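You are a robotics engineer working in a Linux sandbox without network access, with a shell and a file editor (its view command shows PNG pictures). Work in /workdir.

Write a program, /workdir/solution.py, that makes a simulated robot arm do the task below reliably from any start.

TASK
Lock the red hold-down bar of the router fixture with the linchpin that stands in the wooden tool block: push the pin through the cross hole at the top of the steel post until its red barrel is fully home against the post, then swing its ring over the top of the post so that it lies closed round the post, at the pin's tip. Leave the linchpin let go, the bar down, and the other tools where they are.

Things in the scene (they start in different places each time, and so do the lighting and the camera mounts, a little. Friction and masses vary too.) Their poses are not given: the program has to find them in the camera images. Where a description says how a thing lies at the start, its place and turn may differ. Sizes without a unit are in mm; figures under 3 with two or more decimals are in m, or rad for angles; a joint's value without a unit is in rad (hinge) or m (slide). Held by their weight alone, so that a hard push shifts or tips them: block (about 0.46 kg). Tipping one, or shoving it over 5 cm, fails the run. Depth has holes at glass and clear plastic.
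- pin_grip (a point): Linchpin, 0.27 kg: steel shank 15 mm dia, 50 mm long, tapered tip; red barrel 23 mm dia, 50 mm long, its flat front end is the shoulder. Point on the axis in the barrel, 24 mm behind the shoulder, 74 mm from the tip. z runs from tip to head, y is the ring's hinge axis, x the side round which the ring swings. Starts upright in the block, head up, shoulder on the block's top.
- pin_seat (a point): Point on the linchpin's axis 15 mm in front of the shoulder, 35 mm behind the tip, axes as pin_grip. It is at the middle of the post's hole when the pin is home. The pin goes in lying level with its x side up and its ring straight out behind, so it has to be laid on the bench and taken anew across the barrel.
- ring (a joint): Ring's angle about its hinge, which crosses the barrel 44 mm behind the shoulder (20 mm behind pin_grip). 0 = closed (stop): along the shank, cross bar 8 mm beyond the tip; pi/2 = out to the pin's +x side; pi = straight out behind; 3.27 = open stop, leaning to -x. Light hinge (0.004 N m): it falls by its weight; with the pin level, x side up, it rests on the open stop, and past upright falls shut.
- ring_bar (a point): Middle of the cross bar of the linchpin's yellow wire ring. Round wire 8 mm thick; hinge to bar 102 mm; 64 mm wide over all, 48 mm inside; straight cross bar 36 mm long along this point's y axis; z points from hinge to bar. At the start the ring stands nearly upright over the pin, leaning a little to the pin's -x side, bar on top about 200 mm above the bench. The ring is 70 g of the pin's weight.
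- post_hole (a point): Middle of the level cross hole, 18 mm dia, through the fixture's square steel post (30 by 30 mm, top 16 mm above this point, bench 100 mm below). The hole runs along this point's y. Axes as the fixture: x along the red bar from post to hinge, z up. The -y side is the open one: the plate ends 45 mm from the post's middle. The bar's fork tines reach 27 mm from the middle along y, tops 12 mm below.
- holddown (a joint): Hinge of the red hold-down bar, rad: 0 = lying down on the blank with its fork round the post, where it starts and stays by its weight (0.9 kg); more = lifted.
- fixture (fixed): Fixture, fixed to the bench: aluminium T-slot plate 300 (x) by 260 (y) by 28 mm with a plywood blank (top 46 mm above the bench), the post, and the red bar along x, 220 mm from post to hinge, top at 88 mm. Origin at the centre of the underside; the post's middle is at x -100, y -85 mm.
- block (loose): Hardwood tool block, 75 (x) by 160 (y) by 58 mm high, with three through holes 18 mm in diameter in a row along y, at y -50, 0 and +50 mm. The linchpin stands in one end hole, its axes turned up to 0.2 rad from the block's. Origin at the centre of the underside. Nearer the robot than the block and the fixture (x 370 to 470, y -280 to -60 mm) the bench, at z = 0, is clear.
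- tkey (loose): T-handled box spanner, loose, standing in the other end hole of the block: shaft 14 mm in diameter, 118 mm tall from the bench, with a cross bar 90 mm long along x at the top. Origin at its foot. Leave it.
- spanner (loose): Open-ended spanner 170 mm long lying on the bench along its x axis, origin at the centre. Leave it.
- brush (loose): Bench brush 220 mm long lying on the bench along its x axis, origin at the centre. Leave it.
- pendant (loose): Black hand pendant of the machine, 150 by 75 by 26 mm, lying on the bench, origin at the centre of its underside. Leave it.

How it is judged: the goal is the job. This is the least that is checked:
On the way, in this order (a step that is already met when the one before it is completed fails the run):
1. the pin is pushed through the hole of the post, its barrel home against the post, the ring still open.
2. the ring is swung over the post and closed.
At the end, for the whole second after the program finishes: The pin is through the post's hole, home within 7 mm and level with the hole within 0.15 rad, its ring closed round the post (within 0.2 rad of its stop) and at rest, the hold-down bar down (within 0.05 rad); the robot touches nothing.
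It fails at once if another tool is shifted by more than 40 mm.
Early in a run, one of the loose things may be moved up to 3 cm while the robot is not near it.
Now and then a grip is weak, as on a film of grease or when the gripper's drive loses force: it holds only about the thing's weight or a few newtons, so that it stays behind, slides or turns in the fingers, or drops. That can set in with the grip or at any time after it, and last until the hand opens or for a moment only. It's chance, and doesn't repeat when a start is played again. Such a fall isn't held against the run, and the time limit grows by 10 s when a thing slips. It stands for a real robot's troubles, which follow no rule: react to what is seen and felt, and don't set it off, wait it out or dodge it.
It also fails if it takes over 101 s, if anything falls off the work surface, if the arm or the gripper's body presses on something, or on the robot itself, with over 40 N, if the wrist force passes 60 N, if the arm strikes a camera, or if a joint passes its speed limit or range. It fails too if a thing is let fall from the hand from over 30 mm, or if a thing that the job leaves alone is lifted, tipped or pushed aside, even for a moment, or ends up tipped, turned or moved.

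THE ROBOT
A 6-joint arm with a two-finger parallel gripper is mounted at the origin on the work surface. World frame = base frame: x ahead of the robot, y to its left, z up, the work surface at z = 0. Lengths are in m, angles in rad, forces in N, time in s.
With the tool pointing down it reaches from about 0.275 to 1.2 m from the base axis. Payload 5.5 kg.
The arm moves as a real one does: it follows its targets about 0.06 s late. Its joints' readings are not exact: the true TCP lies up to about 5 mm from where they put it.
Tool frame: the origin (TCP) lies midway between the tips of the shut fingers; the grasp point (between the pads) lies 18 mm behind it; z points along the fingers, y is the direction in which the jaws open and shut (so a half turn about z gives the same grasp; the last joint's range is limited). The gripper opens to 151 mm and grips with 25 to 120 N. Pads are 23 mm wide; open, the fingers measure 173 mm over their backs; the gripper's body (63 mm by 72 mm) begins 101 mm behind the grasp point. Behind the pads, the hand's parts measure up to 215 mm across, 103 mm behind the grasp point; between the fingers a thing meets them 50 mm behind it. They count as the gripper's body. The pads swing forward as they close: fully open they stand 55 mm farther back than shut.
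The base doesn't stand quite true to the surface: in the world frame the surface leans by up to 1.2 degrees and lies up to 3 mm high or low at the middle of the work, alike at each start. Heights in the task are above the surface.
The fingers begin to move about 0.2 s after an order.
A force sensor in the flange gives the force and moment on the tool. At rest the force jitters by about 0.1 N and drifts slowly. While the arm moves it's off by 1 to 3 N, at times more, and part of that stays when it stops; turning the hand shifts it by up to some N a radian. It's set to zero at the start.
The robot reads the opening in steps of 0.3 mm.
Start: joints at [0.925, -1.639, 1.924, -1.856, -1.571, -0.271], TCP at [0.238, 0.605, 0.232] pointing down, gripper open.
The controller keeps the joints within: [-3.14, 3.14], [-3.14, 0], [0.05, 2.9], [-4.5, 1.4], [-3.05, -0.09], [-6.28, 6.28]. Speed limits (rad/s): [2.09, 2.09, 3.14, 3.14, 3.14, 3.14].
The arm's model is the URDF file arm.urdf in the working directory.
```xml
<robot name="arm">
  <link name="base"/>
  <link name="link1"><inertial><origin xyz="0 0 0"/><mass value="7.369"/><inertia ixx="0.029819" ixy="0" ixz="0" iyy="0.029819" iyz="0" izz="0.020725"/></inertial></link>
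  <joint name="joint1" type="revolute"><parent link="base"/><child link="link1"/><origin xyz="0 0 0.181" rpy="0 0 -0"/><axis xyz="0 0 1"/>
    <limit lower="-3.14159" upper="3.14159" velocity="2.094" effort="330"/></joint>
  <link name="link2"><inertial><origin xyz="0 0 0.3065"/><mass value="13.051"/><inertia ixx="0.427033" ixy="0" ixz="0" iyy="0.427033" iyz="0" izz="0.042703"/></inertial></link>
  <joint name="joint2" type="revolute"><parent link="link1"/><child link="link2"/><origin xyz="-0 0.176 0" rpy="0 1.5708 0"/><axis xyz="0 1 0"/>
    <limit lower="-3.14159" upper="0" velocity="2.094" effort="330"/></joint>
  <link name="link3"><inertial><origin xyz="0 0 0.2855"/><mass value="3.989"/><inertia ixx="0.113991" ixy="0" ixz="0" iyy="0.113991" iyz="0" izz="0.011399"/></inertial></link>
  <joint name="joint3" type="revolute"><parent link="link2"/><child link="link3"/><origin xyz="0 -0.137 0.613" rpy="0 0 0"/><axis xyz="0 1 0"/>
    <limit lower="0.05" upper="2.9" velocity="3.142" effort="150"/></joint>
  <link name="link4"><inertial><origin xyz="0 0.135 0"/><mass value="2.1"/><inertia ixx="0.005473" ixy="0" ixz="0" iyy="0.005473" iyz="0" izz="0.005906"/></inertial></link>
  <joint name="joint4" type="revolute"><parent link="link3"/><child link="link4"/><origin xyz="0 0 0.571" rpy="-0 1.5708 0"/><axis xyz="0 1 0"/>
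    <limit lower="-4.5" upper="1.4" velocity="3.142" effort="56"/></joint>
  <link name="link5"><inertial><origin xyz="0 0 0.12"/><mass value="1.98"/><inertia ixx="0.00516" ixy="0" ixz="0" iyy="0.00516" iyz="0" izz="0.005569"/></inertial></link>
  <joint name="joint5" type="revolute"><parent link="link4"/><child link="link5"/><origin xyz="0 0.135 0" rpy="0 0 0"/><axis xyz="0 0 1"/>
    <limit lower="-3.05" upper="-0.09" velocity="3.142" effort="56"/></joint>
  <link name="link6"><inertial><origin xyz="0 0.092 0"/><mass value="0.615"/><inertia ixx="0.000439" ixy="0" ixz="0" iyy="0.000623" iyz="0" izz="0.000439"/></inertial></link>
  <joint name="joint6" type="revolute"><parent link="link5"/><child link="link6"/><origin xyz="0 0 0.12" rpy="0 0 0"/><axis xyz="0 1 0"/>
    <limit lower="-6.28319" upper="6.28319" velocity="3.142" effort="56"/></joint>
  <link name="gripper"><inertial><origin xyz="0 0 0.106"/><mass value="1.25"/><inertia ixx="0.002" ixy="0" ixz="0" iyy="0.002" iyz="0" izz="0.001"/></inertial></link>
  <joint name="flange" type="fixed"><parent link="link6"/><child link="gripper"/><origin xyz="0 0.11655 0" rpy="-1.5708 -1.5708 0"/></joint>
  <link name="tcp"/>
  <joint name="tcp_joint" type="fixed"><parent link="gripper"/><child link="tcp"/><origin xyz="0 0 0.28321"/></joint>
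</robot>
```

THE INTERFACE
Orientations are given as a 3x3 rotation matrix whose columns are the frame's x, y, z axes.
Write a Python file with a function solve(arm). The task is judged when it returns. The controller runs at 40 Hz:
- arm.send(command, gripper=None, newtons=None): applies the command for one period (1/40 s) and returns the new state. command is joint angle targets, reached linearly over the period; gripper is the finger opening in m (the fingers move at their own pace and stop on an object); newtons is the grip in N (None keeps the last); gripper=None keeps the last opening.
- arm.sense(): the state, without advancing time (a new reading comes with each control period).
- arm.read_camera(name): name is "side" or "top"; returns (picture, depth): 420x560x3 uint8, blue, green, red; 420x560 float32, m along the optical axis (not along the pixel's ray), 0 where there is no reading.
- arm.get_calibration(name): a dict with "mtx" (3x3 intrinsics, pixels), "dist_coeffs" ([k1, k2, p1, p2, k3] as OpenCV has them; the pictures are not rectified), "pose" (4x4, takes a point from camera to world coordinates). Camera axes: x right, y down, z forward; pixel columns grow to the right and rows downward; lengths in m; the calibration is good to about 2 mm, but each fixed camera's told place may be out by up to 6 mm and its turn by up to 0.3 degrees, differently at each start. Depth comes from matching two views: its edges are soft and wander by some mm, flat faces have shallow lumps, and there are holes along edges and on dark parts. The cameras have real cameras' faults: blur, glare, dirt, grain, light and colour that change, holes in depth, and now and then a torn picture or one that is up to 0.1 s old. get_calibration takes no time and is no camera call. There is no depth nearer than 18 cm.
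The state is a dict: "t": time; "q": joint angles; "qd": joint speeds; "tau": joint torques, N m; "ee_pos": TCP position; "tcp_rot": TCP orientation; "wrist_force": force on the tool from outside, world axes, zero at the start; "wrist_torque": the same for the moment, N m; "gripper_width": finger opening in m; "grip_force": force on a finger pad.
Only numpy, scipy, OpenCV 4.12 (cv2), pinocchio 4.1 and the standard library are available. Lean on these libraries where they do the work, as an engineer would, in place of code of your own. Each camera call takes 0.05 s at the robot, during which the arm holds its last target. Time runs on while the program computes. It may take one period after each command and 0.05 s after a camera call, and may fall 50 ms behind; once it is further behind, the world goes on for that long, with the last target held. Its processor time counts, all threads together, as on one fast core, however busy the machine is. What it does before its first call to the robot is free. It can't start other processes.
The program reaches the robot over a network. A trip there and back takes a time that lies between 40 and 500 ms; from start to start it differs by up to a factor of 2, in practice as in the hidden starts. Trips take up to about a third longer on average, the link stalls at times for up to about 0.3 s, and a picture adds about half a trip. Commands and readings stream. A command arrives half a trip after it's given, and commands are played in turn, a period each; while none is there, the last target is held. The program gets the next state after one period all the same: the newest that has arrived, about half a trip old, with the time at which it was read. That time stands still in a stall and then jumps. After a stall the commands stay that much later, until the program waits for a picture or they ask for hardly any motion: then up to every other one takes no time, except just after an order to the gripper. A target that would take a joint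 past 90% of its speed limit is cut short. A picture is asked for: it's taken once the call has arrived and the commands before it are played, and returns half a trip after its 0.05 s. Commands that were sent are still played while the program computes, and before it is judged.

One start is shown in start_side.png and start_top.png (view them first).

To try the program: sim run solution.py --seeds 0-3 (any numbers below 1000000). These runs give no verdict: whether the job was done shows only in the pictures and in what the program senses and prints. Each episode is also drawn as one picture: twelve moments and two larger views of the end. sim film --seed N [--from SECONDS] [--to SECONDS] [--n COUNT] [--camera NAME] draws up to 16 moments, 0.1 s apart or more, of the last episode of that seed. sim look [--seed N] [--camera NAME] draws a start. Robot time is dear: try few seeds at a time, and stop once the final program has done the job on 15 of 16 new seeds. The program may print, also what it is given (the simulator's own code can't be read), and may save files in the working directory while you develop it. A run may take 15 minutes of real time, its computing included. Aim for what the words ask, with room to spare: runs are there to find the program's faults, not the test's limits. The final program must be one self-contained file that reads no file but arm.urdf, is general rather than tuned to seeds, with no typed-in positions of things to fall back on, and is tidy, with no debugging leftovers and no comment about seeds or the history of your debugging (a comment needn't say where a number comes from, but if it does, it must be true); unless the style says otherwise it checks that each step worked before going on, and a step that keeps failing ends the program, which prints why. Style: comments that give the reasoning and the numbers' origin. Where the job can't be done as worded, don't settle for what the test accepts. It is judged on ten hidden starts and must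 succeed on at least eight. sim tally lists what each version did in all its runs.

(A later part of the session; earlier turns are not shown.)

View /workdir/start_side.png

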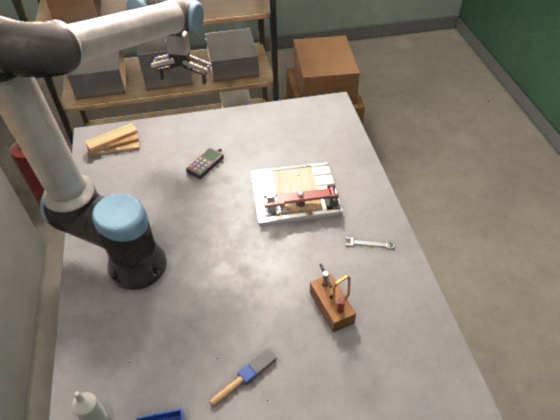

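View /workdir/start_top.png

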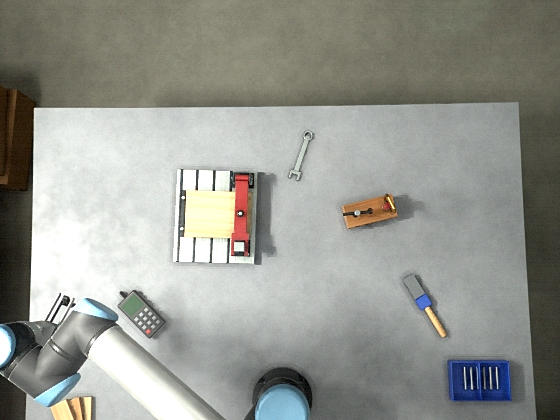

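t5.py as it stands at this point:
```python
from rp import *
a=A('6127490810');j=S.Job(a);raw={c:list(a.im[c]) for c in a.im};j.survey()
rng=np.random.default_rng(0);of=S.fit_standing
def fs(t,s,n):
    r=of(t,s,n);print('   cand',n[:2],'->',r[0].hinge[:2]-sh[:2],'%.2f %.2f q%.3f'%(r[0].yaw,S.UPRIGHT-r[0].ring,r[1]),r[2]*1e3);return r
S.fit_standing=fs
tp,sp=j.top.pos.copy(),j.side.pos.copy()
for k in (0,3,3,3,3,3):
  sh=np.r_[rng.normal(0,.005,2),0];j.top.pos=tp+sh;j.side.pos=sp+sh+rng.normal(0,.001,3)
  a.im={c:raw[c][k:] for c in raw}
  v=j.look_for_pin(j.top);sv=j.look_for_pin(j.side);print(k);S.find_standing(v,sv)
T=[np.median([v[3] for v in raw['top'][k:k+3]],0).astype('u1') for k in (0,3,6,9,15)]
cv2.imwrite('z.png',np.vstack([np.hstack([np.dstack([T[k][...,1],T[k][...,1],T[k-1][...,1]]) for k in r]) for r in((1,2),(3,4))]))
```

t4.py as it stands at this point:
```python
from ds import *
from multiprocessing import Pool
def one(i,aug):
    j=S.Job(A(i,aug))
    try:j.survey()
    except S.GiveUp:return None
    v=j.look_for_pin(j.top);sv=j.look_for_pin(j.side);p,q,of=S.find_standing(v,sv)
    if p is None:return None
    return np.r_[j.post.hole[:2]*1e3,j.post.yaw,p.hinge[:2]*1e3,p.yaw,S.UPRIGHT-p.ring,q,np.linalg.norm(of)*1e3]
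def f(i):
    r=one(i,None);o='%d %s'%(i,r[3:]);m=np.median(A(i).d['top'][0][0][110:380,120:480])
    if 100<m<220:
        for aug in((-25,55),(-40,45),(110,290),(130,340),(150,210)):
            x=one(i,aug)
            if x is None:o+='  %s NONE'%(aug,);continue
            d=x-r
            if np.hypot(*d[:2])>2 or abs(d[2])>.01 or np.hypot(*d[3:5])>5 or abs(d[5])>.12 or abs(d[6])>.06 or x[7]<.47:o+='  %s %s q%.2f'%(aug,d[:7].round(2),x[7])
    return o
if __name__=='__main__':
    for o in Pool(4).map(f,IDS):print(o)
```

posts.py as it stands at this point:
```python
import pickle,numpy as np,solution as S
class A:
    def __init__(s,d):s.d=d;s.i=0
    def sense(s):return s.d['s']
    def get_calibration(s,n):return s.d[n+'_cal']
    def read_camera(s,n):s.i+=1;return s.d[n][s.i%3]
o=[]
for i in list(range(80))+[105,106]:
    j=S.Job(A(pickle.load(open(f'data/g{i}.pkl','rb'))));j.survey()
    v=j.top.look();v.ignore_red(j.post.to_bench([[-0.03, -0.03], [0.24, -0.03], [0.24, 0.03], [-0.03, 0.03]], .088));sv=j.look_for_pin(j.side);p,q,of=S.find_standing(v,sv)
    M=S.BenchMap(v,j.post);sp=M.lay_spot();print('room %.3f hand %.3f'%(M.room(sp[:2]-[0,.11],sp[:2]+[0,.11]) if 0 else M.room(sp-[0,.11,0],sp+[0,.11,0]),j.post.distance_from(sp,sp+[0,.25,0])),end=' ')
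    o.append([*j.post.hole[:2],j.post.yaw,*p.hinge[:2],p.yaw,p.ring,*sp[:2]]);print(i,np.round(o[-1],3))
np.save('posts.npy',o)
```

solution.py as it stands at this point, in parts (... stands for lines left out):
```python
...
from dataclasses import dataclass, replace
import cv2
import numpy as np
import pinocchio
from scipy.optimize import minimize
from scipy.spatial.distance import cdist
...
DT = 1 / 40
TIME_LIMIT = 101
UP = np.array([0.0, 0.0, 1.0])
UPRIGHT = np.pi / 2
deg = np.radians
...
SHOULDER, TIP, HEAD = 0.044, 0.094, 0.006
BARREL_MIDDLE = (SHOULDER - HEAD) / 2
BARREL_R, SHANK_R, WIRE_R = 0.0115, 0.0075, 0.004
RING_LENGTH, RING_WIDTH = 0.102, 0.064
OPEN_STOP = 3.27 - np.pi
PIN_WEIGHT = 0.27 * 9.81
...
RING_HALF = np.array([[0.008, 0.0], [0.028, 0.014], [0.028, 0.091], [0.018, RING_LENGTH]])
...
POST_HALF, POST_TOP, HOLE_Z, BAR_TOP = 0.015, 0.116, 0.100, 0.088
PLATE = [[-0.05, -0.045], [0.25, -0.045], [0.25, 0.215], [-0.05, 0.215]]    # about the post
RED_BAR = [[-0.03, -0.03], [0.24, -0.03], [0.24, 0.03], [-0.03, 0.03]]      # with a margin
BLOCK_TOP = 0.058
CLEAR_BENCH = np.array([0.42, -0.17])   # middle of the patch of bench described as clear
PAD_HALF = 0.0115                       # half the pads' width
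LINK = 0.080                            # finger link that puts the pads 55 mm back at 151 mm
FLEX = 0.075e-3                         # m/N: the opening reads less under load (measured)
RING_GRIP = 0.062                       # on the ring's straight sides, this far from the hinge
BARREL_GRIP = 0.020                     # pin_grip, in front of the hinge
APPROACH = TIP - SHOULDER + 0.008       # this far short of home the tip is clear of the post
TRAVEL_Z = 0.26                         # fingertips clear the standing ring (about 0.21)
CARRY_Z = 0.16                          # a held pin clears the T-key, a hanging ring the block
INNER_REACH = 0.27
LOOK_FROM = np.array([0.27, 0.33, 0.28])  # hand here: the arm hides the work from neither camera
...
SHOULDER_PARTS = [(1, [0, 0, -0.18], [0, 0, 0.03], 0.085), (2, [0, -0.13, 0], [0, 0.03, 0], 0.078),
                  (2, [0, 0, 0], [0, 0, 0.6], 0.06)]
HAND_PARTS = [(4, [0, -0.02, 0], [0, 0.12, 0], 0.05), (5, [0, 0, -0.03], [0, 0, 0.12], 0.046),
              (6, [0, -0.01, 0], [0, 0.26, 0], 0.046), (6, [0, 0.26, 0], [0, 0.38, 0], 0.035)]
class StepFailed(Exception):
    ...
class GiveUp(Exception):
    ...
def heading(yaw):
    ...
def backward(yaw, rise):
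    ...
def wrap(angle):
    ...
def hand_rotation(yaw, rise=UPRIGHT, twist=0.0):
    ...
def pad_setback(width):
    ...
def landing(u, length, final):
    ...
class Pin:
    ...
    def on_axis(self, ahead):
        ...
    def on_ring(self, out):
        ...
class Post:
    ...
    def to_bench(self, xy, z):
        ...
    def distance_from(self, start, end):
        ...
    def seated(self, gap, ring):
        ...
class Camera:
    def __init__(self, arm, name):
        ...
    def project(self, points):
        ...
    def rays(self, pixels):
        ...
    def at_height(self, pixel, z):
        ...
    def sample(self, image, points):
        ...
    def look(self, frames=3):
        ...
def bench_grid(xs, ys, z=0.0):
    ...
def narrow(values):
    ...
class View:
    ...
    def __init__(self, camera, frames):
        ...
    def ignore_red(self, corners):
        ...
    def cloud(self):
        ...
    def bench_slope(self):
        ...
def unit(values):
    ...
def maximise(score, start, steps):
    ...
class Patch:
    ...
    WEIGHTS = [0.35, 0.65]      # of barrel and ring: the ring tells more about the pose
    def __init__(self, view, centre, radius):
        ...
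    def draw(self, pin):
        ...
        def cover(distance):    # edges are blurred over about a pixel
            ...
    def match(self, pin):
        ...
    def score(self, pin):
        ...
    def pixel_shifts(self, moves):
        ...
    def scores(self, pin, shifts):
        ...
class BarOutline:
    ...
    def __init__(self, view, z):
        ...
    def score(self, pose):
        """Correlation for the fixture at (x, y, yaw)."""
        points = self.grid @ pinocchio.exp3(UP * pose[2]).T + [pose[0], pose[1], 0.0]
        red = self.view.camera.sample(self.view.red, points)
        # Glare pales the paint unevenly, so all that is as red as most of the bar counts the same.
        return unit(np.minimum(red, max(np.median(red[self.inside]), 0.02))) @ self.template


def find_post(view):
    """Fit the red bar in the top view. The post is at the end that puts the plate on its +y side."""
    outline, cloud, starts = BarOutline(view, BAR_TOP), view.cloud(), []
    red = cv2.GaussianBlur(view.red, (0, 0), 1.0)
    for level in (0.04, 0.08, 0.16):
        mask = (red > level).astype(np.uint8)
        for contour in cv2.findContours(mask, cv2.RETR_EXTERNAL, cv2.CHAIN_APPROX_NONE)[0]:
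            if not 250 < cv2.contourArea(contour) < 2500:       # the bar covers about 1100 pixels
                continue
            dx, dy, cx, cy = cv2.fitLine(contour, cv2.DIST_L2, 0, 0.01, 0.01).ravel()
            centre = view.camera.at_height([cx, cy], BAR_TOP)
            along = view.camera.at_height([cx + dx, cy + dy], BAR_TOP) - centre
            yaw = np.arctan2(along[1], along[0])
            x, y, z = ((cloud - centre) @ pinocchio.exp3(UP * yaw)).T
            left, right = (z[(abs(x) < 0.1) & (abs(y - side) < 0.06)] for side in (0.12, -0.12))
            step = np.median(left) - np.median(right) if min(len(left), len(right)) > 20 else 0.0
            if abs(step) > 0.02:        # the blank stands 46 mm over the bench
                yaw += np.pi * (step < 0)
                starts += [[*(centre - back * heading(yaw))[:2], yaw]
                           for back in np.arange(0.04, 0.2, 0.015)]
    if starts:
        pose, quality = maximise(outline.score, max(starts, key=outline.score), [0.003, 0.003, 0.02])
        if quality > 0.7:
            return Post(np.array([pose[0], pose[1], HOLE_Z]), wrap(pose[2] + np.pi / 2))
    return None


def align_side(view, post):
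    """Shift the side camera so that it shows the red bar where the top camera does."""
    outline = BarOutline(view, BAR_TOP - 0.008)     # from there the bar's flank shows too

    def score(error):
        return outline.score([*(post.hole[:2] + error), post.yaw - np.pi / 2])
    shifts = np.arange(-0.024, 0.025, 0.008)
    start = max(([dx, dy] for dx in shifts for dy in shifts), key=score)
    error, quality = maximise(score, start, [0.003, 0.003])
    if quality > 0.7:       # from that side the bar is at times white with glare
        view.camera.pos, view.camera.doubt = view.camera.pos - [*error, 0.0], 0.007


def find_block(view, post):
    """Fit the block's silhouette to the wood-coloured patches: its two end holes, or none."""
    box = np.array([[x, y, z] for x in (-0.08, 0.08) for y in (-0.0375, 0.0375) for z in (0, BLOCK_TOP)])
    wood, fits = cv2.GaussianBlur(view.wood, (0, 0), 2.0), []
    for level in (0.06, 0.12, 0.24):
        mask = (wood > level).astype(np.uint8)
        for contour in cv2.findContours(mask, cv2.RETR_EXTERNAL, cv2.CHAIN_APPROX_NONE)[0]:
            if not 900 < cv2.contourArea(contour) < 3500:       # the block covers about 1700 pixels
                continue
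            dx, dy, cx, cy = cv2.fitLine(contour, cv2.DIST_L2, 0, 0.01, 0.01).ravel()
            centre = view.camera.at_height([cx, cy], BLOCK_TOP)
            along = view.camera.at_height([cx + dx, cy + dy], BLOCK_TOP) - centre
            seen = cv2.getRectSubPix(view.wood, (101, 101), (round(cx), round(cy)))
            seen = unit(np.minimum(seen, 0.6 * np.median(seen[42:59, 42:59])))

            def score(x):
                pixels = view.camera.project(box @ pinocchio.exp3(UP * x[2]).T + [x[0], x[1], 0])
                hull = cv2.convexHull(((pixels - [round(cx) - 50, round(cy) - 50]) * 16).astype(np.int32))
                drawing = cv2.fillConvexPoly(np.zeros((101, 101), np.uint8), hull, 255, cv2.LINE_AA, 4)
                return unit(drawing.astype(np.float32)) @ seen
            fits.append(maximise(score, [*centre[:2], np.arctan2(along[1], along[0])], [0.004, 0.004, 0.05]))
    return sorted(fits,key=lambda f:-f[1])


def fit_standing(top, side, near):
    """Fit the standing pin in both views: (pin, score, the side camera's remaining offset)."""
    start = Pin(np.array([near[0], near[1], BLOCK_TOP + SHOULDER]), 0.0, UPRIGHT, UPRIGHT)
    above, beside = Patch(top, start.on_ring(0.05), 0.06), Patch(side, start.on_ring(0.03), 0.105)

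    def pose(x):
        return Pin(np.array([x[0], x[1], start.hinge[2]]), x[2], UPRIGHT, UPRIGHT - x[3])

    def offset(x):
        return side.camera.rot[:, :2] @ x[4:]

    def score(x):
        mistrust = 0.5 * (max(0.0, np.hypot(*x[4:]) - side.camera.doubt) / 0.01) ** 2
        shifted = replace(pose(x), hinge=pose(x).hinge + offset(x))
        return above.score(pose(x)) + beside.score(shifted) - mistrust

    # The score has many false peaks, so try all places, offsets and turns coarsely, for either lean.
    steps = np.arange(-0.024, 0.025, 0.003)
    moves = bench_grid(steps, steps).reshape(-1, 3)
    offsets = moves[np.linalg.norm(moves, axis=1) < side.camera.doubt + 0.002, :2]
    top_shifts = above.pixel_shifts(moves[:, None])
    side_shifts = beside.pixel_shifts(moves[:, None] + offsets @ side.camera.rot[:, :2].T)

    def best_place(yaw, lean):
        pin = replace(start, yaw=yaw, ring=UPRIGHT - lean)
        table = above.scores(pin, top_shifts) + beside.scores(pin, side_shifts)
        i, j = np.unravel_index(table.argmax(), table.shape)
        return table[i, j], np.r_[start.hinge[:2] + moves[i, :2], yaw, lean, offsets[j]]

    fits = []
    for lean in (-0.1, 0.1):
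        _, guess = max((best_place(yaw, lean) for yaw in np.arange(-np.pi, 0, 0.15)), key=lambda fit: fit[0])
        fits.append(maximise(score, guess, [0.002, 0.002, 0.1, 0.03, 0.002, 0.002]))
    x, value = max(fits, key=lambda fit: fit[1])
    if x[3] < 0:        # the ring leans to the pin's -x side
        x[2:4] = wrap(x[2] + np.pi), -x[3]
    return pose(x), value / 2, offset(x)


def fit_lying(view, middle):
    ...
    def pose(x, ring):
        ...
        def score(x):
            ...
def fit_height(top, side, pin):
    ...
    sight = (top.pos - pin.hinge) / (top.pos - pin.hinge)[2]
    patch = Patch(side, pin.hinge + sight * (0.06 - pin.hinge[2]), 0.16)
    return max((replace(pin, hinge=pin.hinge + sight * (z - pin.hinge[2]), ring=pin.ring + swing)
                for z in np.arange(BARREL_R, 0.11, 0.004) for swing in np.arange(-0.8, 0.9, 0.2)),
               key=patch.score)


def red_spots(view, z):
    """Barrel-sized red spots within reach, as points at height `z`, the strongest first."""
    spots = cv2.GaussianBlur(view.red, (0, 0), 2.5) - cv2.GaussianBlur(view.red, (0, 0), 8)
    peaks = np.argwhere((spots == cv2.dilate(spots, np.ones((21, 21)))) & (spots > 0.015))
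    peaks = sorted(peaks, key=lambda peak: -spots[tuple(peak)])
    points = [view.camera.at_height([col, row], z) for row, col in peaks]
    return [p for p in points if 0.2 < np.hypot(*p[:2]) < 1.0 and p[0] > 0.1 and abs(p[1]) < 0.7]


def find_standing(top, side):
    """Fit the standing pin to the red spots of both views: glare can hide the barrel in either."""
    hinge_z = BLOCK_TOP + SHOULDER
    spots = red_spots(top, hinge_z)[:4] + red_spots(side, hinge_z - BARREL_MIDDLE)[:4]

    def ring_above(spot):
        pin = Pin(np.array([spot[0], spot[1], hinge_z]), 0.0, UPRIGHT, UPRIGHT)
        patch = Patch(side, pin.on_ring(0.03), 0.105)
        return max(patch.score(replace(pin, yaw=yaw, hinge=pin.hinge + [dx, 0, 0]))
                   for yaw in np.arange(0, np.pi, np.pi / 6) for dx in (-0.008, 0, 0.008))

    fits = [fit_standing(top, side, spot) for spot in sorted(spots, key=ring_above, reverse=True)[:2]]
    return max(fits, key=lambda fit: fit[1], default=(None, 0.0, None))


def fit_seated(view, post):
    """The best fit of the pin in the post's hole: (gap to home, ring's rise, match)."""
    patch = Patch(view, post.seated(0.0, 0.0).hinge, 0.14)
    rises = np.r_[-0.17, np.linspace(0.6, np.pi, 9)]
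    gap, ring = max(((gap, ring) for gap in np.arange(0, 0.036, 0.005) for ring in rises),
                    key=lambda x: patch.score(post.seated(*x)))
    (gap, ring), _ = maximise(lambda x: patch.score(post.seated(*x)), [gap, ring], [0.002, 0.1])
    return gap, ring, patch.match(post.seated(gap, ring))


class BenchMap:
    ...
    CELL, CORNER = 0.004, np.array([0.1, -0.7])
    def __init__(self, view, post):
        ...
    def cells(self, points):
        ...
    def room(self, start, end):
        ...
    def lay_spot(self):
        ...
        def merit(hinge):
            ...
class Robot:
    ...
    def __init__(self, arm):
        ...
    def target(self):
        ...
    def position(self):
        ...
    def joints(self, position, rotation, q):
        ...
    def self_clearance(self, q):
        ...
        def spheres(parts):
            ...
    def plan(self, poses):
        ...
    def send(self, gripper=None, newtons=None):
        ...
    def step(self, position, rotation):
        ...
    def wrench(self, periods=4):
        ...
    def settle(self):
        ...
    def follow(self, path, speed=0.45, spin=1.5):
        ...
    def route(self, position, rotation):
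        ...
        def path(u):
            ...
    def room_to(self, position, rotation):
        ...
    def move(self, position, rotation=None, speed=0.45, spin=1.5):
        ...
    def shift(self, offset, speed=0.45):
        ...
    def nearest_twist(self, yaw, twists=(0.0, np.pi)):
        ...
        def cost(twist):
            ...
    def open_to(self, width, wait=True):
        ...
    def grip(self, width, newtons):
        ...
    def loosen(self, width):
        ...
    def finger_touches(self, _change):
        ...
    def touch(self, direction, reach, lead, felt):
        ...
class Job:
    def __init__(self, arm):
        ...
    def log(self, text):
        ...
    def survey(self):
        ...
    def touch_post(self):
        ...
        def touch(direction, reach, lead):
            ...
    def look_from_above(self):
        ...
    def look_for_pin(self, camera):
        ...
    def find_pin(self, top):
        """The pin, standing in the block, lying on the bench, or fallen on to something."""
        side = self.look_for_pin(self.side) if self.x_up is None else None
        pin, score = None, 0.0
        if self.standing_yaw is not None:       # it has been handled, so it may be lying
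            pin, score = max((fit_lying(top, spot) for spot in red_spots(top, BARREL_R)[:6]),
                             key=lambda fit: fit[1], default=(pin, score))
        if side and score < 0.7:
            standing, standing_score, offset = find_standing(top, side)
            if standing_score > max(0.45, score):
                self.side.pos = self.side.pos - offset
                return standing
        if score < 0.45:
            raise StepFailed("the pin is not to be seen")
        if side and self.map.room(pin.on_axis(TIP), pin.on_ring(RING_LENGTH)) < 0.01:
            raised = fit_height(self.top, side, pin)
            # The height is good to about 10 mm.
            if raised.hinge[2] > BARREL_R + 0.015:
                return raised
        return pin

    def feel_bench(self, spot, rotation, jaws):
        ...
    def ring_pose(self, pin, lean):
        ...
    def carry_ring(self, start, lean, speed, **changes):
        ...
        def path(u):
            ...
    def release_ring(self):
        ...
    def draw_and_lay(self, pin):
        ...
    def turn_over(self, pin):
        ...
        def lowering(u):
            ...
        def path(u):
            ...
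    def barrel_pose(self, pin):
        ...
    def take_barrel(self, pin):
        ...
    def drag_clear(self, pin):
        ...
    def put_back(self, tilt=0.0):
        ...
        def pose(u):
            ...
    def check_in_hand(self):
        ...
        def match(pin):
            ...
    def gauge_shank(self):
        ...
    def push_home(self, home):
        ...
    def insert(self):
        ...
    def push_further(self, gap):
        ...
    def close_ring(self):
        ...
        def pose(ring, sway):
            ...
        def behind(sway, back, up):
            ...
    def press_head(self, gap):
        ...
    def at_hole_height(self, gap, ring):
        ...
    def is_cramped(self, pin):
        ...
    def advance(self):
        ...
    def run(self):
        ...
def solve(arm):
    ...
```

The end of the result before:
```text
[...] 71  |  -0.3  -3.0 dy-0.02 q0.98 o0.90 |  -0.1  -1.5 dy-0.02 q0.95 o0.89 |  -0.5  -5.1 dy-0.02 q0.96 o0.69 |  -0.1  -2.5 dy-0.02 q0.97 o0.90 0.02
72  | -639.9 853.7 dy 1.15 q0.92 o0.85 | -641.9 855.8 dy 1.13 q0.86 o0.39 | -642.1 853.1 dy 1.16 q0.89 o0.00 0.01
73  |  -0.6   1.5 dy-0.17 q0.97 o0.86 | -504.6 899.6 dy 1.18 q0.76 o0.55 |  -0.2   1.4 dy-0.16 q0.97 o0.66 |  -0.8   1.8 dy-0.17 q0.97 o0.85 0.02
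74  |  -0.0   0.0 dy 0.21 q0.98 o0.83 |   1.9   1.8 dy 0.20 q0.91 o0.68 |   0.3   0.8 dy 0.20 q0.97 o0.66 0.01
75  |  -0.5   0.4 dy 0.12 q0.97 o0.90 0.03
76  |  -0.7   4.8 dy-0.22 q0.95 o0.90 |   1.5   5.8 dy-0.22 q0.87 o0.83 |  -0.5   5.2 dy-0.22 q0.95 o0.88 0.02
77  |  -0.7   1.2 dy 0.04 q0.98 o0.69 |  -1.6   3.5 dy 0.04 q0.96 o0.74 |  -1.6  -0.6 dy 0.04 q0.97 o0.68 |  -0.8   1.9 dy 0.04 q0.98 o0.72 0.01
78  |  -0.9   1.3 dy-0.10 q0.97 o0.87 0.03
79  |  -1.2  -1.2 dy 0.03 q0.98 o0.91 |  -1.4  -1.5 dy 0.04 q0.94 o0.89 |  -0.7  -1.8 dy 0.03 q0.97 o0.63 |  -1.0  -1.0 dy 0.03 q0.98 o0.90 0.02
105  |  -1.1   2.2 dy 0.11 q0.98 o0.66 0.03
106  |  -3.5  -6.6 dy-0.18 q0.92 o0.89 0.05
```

```bash
cd /workdir && python3 - <<'E'
s=open('solution.py').read()
def rep(a,b):
    global s
    assert s.count(a)==1,a
    s=s.replace(a,b)
a=s.index("def find_post(view):");b=s.index("def align_side(")
s=s[:a]+'''def blobs(camera, colour, levels, area, z):
    """(middle, direction) of each patch within reach that covers roughly `area` pixels at height z.

    Several levels of the colour are tried, since the exposure differs from start to start.
    """
    colour = cv2.GaussianBlur(colour, (0, 0), 1.5)
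    for level in levels:
        mask = (colour > level).astype(np.uint8)
        for contour in cv2.findContours(mask, cv2.RETR_LIST, cv2.CHAIN_APPROX_NONE)[0]:
            if area / 4 < cv2.contourArea(contour) < area * 2.2:
                dx, dy, col, row = cv2.fitLine(contour, cv2.DIST_L2, 0, 0.01, 0.01).ravel()
                middle = camera.at_height([col, row], z)
                along = camera.at_height([col + dx, row + dy], z) - middle
                if within_reach(middle):
                    yield middle, np.arctan2(along[1], along[0])


def within_reach(point):
    return 0.2 < np.hypot(*point[:2]) < 1.0 and point[0] > 0.15 and abs(point[1]) < 0.7


def find_post(view):
    """Fit the red bar in the top view. The post is at the end that puts the plate on its +y side."""
    outline, cloud, starts = BarOutline(view, BAR_TOP), view.cloud(), []
    for middle, yaw in blobs(view.camera, view.red, (0.04, 0.08, 0.16), 1100, BAR_TOP):
        x, y, z = ((cloud - middle) @ pinocchio.exp3(UP * yaw)).T
        left, right = (z[(abs(x) < 0.1) & (abs(y - side) < 0.06)] for side in (0.12, -0.12))
        step = np.median(left) - np.median(right) if min(len(left), len(right)) > 20 else 0.0
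        if abs(step) > 0.02:        # the blank stands 46 mm over the bench
            yaw += np.pi * (step < 0)
            starts += [[*(middle - back * heading(yaw))[:2], yaw] for back in np.arange(0.04, 0.2, 0.015)]
    if starts:
        pose, quality = maximise(outline.score, max(starts, key=outline.score), [0.003, 0.003, 0.02])
        if quality > 0.7:
            return Post(np.array([pose[0], pose[1], HOLE_Z]), wrap(pose[2] + np.pi / 2))
    return None


'''+s[b:]
a=s.index("def find_block(");b=s.index("def fit_standing(")
s=s[:a]+'''def find_holes(view, post):
    """The block's two end holes, from its silhouette in the top view; none if it is not seen."""
    box = np.array([[x, y, z] for x in (-0.08, 0.08) for y in (-0.0375, 0.0375) for z in (0, BLOCK_TOP)])

    def fit(middle, yaw):
        pixel = view.camera.project(middle)[0].round()
        seen = cv2.getRectSubPix(view.wood, (101, 101), tuple(pixel))
        seen = unit(np.minimum(seen, 0.6 * np.median(seen[42:59, 42:59])))  # lit or shaded alike

        def score(x):
            corners = view.camera.project(box @ pinocchio.exp3(UP * x[2]).T + [x[0], x[1], 0]) - pixel + 50
            hull = cv2.convexHull((corners * 16).astype(np.int32))
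            drawing = cv2.fillConvexPoly(np.zeros(seen.size, np.uint8).reshape(101, 101), hull, 255, cv2.LINE_AA, 4)
            return unit(drawing.astype(np.float32)) @ seen
        return maximise(score, [*middle[:2], yaw], [0.004, 0.004, 0.05])

    plate = post.to_bench(np.mean(PLATE, axis=0), BLOCK_TOP)       # the blank on it is wooden too
    fits = [fit(middle, yaw) for middle, yaw in blobs(view.camera, view.wood, (0.06, 0.12, 0.24, 0.48), 1700, BLOCK_TOP)
            if np.linalg.norm(middle - plate) > 0.15]
    pose, quality = max(fits, key=lambda fit: fit[1], default=(None, 0.0))
    return [pose[:2] + end * heading(pose[2])[:2] for end in (-0.05, 0.05)] if quality > 0.65 else []


'''.replace("np.zeros(seen.size, np.uint8).reshape(101, 101)","np.zeros((101, 101), np.uint8)")+s[b:]
a=s.index("def find_standing(");b=s.index("def fit_seated(")
s=s[:a]+'''def find_standing(top, side, post):
    """The better fit of the pin standing in one of the block's end holes."""
    fits = [fit_standing(top, side, hole) for hole in find_holes(top, post)]
    return max(fits, key=lambda fit: fit[1], default=(None, 0.0, None))


'''+s[b:]
rep("def fit_standing(top, side, near):","def fit_standing(top, side, hole):")
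rep("np.array([near[0], near[1], BLOCK_TOP + SHOULDER])","np.append(hole, BLOCK_TOP + SHOULDER)")
rep('''        mistrust = 0.5 * (max(0.0, np.hypot(*x[4:]) - side.camera.doubt) / 0.01) ** 2
        shifted = replace(pose(x), hinge=pose(x).hinge + offset(x))
        return above.score(pose(x)) + beside.score(shifted) - mistrust
''','''        # It may stand a little askew in its hole, and the cameras may disagree: but not by more.
        excess = np.array([np.hypot(*(x[:2] - hole)) - 0.005, np.hypot(*x[4:]) - side.camera.doubt]).clip(0)
        shifted = replace(pose(x), hinge=pose(x).hinge + offset(x))
        return above.score(pose(x)) + beside.score(shifted) - 0.5 * (excess @ excess) / 0.01 ** 2
''')
rep('''    steps = np.arange(-0.024, 0.025, 0.003)
    moves = bench_grid(steps, steps).reshape(-1, 3)
    offsets = moves[np.linalg.norm(moves, axis=1) < side.camera.doubt + 0.002, :2]
''','''    steps = np.arange(-0.024, 0.025, 0.003)
    grid = bench_grid(steps, steps).reshape(-1, 3)
    moves = grid[np.linalg.norm(grid, axis=1) < 0.007]
    offsets = grid[np.linalg.norm(grid, axis=1) < side.camera.doubt + 0.002, :2]
''')
rep('''def red_spots(view, z):
    """Barrel-sized red spots within reach, as points at height `z`, the strongest first."""''','''def red_spots(view):
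    """Barrel-sized red spots on the bench within reach, the strongest first."""''')
rep("at_height([col, row], z) for row, col in peaks]\n    return [p for p in points if 0.2 < np.hypot(*p[:2]) < 1.0 and p[0] > 0.1 and abs(p[1]) < 0.7]","at_height([col, row], BARREL_R) for row, col in peaks]\n    return [point for point in points if within_reach(point)]")
rep("red_spots(top, BARREL_R)","red_spots(top)")
rep("= find_standing(top, side)","= find_standing(top, side, self.post)")
open('solution.py','w').write(s)
E
sed -i 's/find_standing(v,sv)/find_standing(v,sv,j.post)/' t4.py t5.py posts.py; python3 t5.py | tail -6;OMP_NUM_THREADS=1 OPENBLAS_NUM_THREADS=1 python3 t4.py | sed 's/ *(130, 340) NONE//g'
```

```text
3
   cand [ 0.533 -0.127] -> [ 0.538 -0.138] 1.11 0.12 q0.118 [ 5.432 -4.473 -2.835]
   cand [ 0.546 -0.226] -> [ 0.547 -0.233] -1.49 0.09 q0.549 [-7.194  0.172 -1.376]
3
   cand [ 0.534 -0.138] -> [ 0.538 -0.138] 1.11 0.12 q0.122 [ 5.086 -4.811 -3.21 ]
   cand [ 0.548 -0.237] -> [ 0.547 -0.233] -1.49 0.09 q0.552 [-7.093 -0.469 -1.926]
0 [601.692 -88.436  -1.599   0.081   0.708   3.568]
1 [ 459.801 -298.285   -1.608    0.097    0.767    4.589]  (-40, 45) [ 0.34 -0.04  0.    1.99 -0.38 -0.18 -0.01] q0.57  (130, 340) [-2.74 -0.99  0.   -1.17 -0.86  0.06 -0.02] q0.69
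2 [ 631.465 -175.195   -2.102    0.108    0.688    6.005]
3 [ 511.286 -190.233   -1.865    0.125    0.804    4.874]
4 [ 509.159 -268.906   -1.866    0.131    0.736    3.878]
5 [ 565.987 -293.564   -2.091    0.096    0.77     3.482]
6 [ 617.221 -200.699   -1.557    0.094    0.743    6.014]
7 [ 474.166 -209.722   -1.379    0.145    0.727    4.453]  (110, 290) [ 0.11 -0.02 -0.   -0.72 -5.39 -0.38  0.01] q0.58
8 [ 578.617 -320.416   -1.728    0.117    0.786    3.641]
9 [502.248 -71.979  -1.427   0.112   0.611   4.08 ]
10 [ 547.476 -415.465   -1.33     0.147    0.77     2.046]
11 [ 529.003 -372.596   -1.733    0.083    0.625    7.36 ]
12 [ 452.255 -209.521   -1.879    0.124    0.712    5.028]  (-25, 55) [-0.22 -1.49  0.01 -0.74  1.36  0.08 -0.01] q0.63  (-40, 45) [-0.12 -1.69  0.01  0.36  2.5   0.01 -0.03] q0.62  (130, 340) [-2.79  1.73 -0.01 -6.23 -6.47 -0.42  0.02] q0.53
13 [ 508.822 -385.501   -1.859    0.096    0.716    2.74 ]
14 [ 527.208 -226.112   -1.573    0.144    0.774    1.753]
15 [ 526.565 -367.431   -1.558    0.12     0.753    5.092]  (-25, 55) [-0.16 -0.31  0.    2.07  5.57  0.01 -0.03] q0.64  (-40, 45) [-0.2  -0.29  0.    2.72  5.72  0.01 -0.03] q0.63
16 [ 491.991 -239.277   -1.179    0.082    0.725    3.439]  (-40, 45) [ 0.01 -0.76  0.01  5.58  1.17 -0.02  0.03] q0.62  (130, 340) [ 0.2   1.05 -0.03 -1.03 -1.51 -0.06 -0.02] q0.61
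17 [ 507.698 -273.204   -1.415    0.096    0.759    1.616]
18 [ 549.846 -328.004   -1.396    0.136    0.751    3.309]
19 [ 575.82  -207.429   -1.565    0.109    0.75     5.204]  (110, 290) [ 0.48  0.04 -0.01 -3.74 -0.85  3.13 -0.07] q0.57
20 [ 502.448 -243.793   -1.237    0.079    0.82     5.28 ]
21 [ 622.268 -163.265   -1.826    0.08     0.689    6.085]
22 [ 582.774 -381.694   -1.486    0.074    0.79     0.929]  (110, 290) [ 2.21  0.01  0.    1.76 -7.4   0.04  0.05] q0.75  (130, 340) [ 3.56  0.07  0.    2.6  -6.59  0.03  0.04] q0.73
23 [ 506.036 -292.736   -1.837    0.122    0.774    0.822]  (110, 290) NONE
24 [ 534.694 -124.81    -1.905    0.082    0.707    3.663]
25 [ 480.438 -220.497   -1.178    0.137    0.762    4.511]
26 [ 513.273 -273.925   -1.909    0.138    0.765    8.359]  (130, 340) [-0.11 -0.48 -0.   -5.16 -1.46  3.23 -0.13] q0.64
27 [ 499.987 -215.421   -1.955    0.098    0.819    5.392]  (110, 290) [ 0.53 -0.25 -0.   -2.97 -0.12  3.28 -0.04] q0.63
28 [ 544.735 -402.118   -1.065    0.124    0.731    7.347]
29 [ 498.263 -231.056   -1.621    0.082    0.797    7.018]  (110, 290) [ 0.84  0.44 -0.01 -0.27 -5.23  0.05  0.02] q0.61
30 [ 578.749 -247.592   -1.832    0.123    0.68     3.361]  (-25, 55) [-0.08  0.3  -0.   -2.76 -0.25  0.13  0.01] q0.54
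31 [ 497.7   -222.707   -1.598    0.082    0.721   18.893]
32 [ 536.56  -142.508   -1.409    0.088    0.761    1.95 ]
33 [ 549.366 -315.853   -1.7      0.09     0.702    3.838]
34 [ 525.04  -230.713   -1.171    0.084    0.81     4.185]  (-40, 45) NONE
35 [ 514.445 -340.022   -1.337    0.13     0.746    6.945]
36 [ 572.837 -340.985   -1.277    0.128    0.729    4.889]
37 [ 487.229 -129.255   -1.9      0.103    0.71     2.816]
38 [ 526.411 -326.996   -1.707    0.101    0.744    0.788]  (-40, 45) [-0.53  0.08  0.   -0.52  0.67 -0.16  0.  ] q0.56
39 [ 602.929 -132.376   -1.788    0.105    0.672    7.106]  (110, 290) [ 0.16 -0.25 -0.01  0.2  -1.75  0.04  0.06] q0.61
40 [ 559.025 -251.866   -1.872    0.133    0.772    6.549]
41 [ 577.603 -265.841   -1.327    0.094    0.692    5.901]  (130, 340) [-2.03 -1.26 -0.01 -3.08 -1.13  0.01 -0.01] q0.63
42 [ 525.969 -197.096   -1.174    0.085    0.709    2.764]  (130, 340) [-3.22 -0.91 -0.01 -0.81 -1.25 -0.02  0.  ] q0.50
43 [ 591.309 -212.044   -1.634    0.128    0.74     6.422]
44 [ 573.042 -238.889   -1.737    0.133    0.753    4.995]
45 [ 574.507 -417.617   -1.361    0.163    0.767    0.796]
46 [ 552.914 -322.997   -1.318    0.122    0.766    1.982]
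47 [ 522.984 -280.938   -1.152    0.138    0.69     2.774]
48 [ 553.745 -106.725   -1.739    0.117    0.67     2.201]  (-25, 55) [ -0.16   0.07  -0.    -1.27 -10.86  -0.07   0.12] q0.61  (-40, 45) [ -0.03  -0.09   0.     0.36 -11.58  -0.04   0.11] q0.58  (110, 290) [ -0.89   0.32  -0.01  -2.71 -12.05   0.     0.18] q0.55
49 [ 543.926 -274.892   -1.12     0.098    0.772    7.491]  (130, 340) [-1.66 -0.27 -0.01 -1.81 -1.3   0.06 -0.01] q0.68
50 [ 493.749 -284.119   -1.587    0.141    0.695    4.966]
51 [ 588.068 -384.182   -1.248    0.115    0.762    1.953]  (-25, 55) [ 0.19  0.02 -0.   -5.28  5.25 -0.   -0.04] q0.61  (-40, 45) NONE
52 [ 570.509 -318.676   -1.949    0.088    0.703    5.948]  (130, 340) [ 0.6  -0.7  -0.    0.35 -3.9   0.21 -0.01] q0.51
53 [ 550.28  -307.026   -1.494    0.14     0.727    5.372]
54 [ 500.393 -230.377   -1.811    0.134    0.641    7.319]
55 [ 505.734 -130.071   -1.145    0.105    0.784    4.137]
56 [ 529.533 -161.585   -1.702    0.1      0.556    6.869]
57 [ 578.956 -307.723   -1.396    0.109    0.707    3.241]
58 [ 616.212 -131.739   -1.93     0.104    0.663    7.216]  (-25, 55) [ 0.33 -1.19  0.01 -0.31 -1.23  0.21  0.02] q0.51  (110, 290) [-0.4   0.2  -0.01 -1.79  0.75 -0.03  0.06] q0.55
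59 [ 542.015 -222.26    -1.106    0.095    0.772    4.937]  (110, 290) NONE
60 [ 569.56  -381.449   -1.408    0.127    0.653    7.621]
61 [ 550.474 -265.412   -1.159    0.142    0.623    1.73 ]
62 [ 523.949 -185.96    -1.446    0.079    0.755    2.473]  (130, 340) [ 0.96  0.02 -0.   -3.48  3.19 -0.05 -0.06] q0.58
63 [ 498.43  -141.633   -1.756    0.075    0.775    5.243]
64 [ 557.635 -341.845   -1.451    0.15     0.77     0.781]
65 [ 649.806 -217.916   -2.188    0.07     0.661    6.161]
66 [ 585.427 -269.967   -1.614    0.102    0.692   11.053]
67 [ 564.479 -297.241   -1.87     0.102    0.767    5.297]
68 [ 572.862 -202.619   -1.429    0.12     0.725    4.334]
69 [ 569.192 -294.354   -1.589    0.132    0.627    1.803]
70 [ 628.569 -313.806   -2.039    0.074    0.801    5.749]
71 [ 496.145 -169.086   -1.847    0.131    0.738    3.708]
72 [ 620.055 -213.488   -1.951    0.085    0.646    3.166]  (-40, 45) NONE  (110, 290) NONE
73 [ 482.154 -257.522   -2.016    0.103    0.79     2.323]  (-40, 45) [ 0.17  1.27 -0.01  1.09  1.71 -0.07  0.03] q0.46
74 [ 545.692 -242.02    -1.156    0.147    0.769   20.217]  (110, 290) NONE
75 [ 582.815 -257.739   -1.061    0.13     0.702    3.617]
76 [ 488.076 -281.656   -1.383    0.102    0.693    2.006]  (110, 290) NONE
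77 [ 552.193 -270.509   -1.871    0.076    0.746    1.042]
78 [ 516.435 -184.208   -1.823    0.079    0.729   11.707]
79 [ 498.571 -191.148   -1.645    0.129    0.806    0.498]  (-25, 55) [-0.5   0.18  0.   -5.19  0.4   0.08 -0.02] q0.67
105 [ 557.456 -280.571   -1.422    0.086    0.65     7.098]
106 [ 592.044 -117.73    -2.       0.075    0.597    0.343]
```

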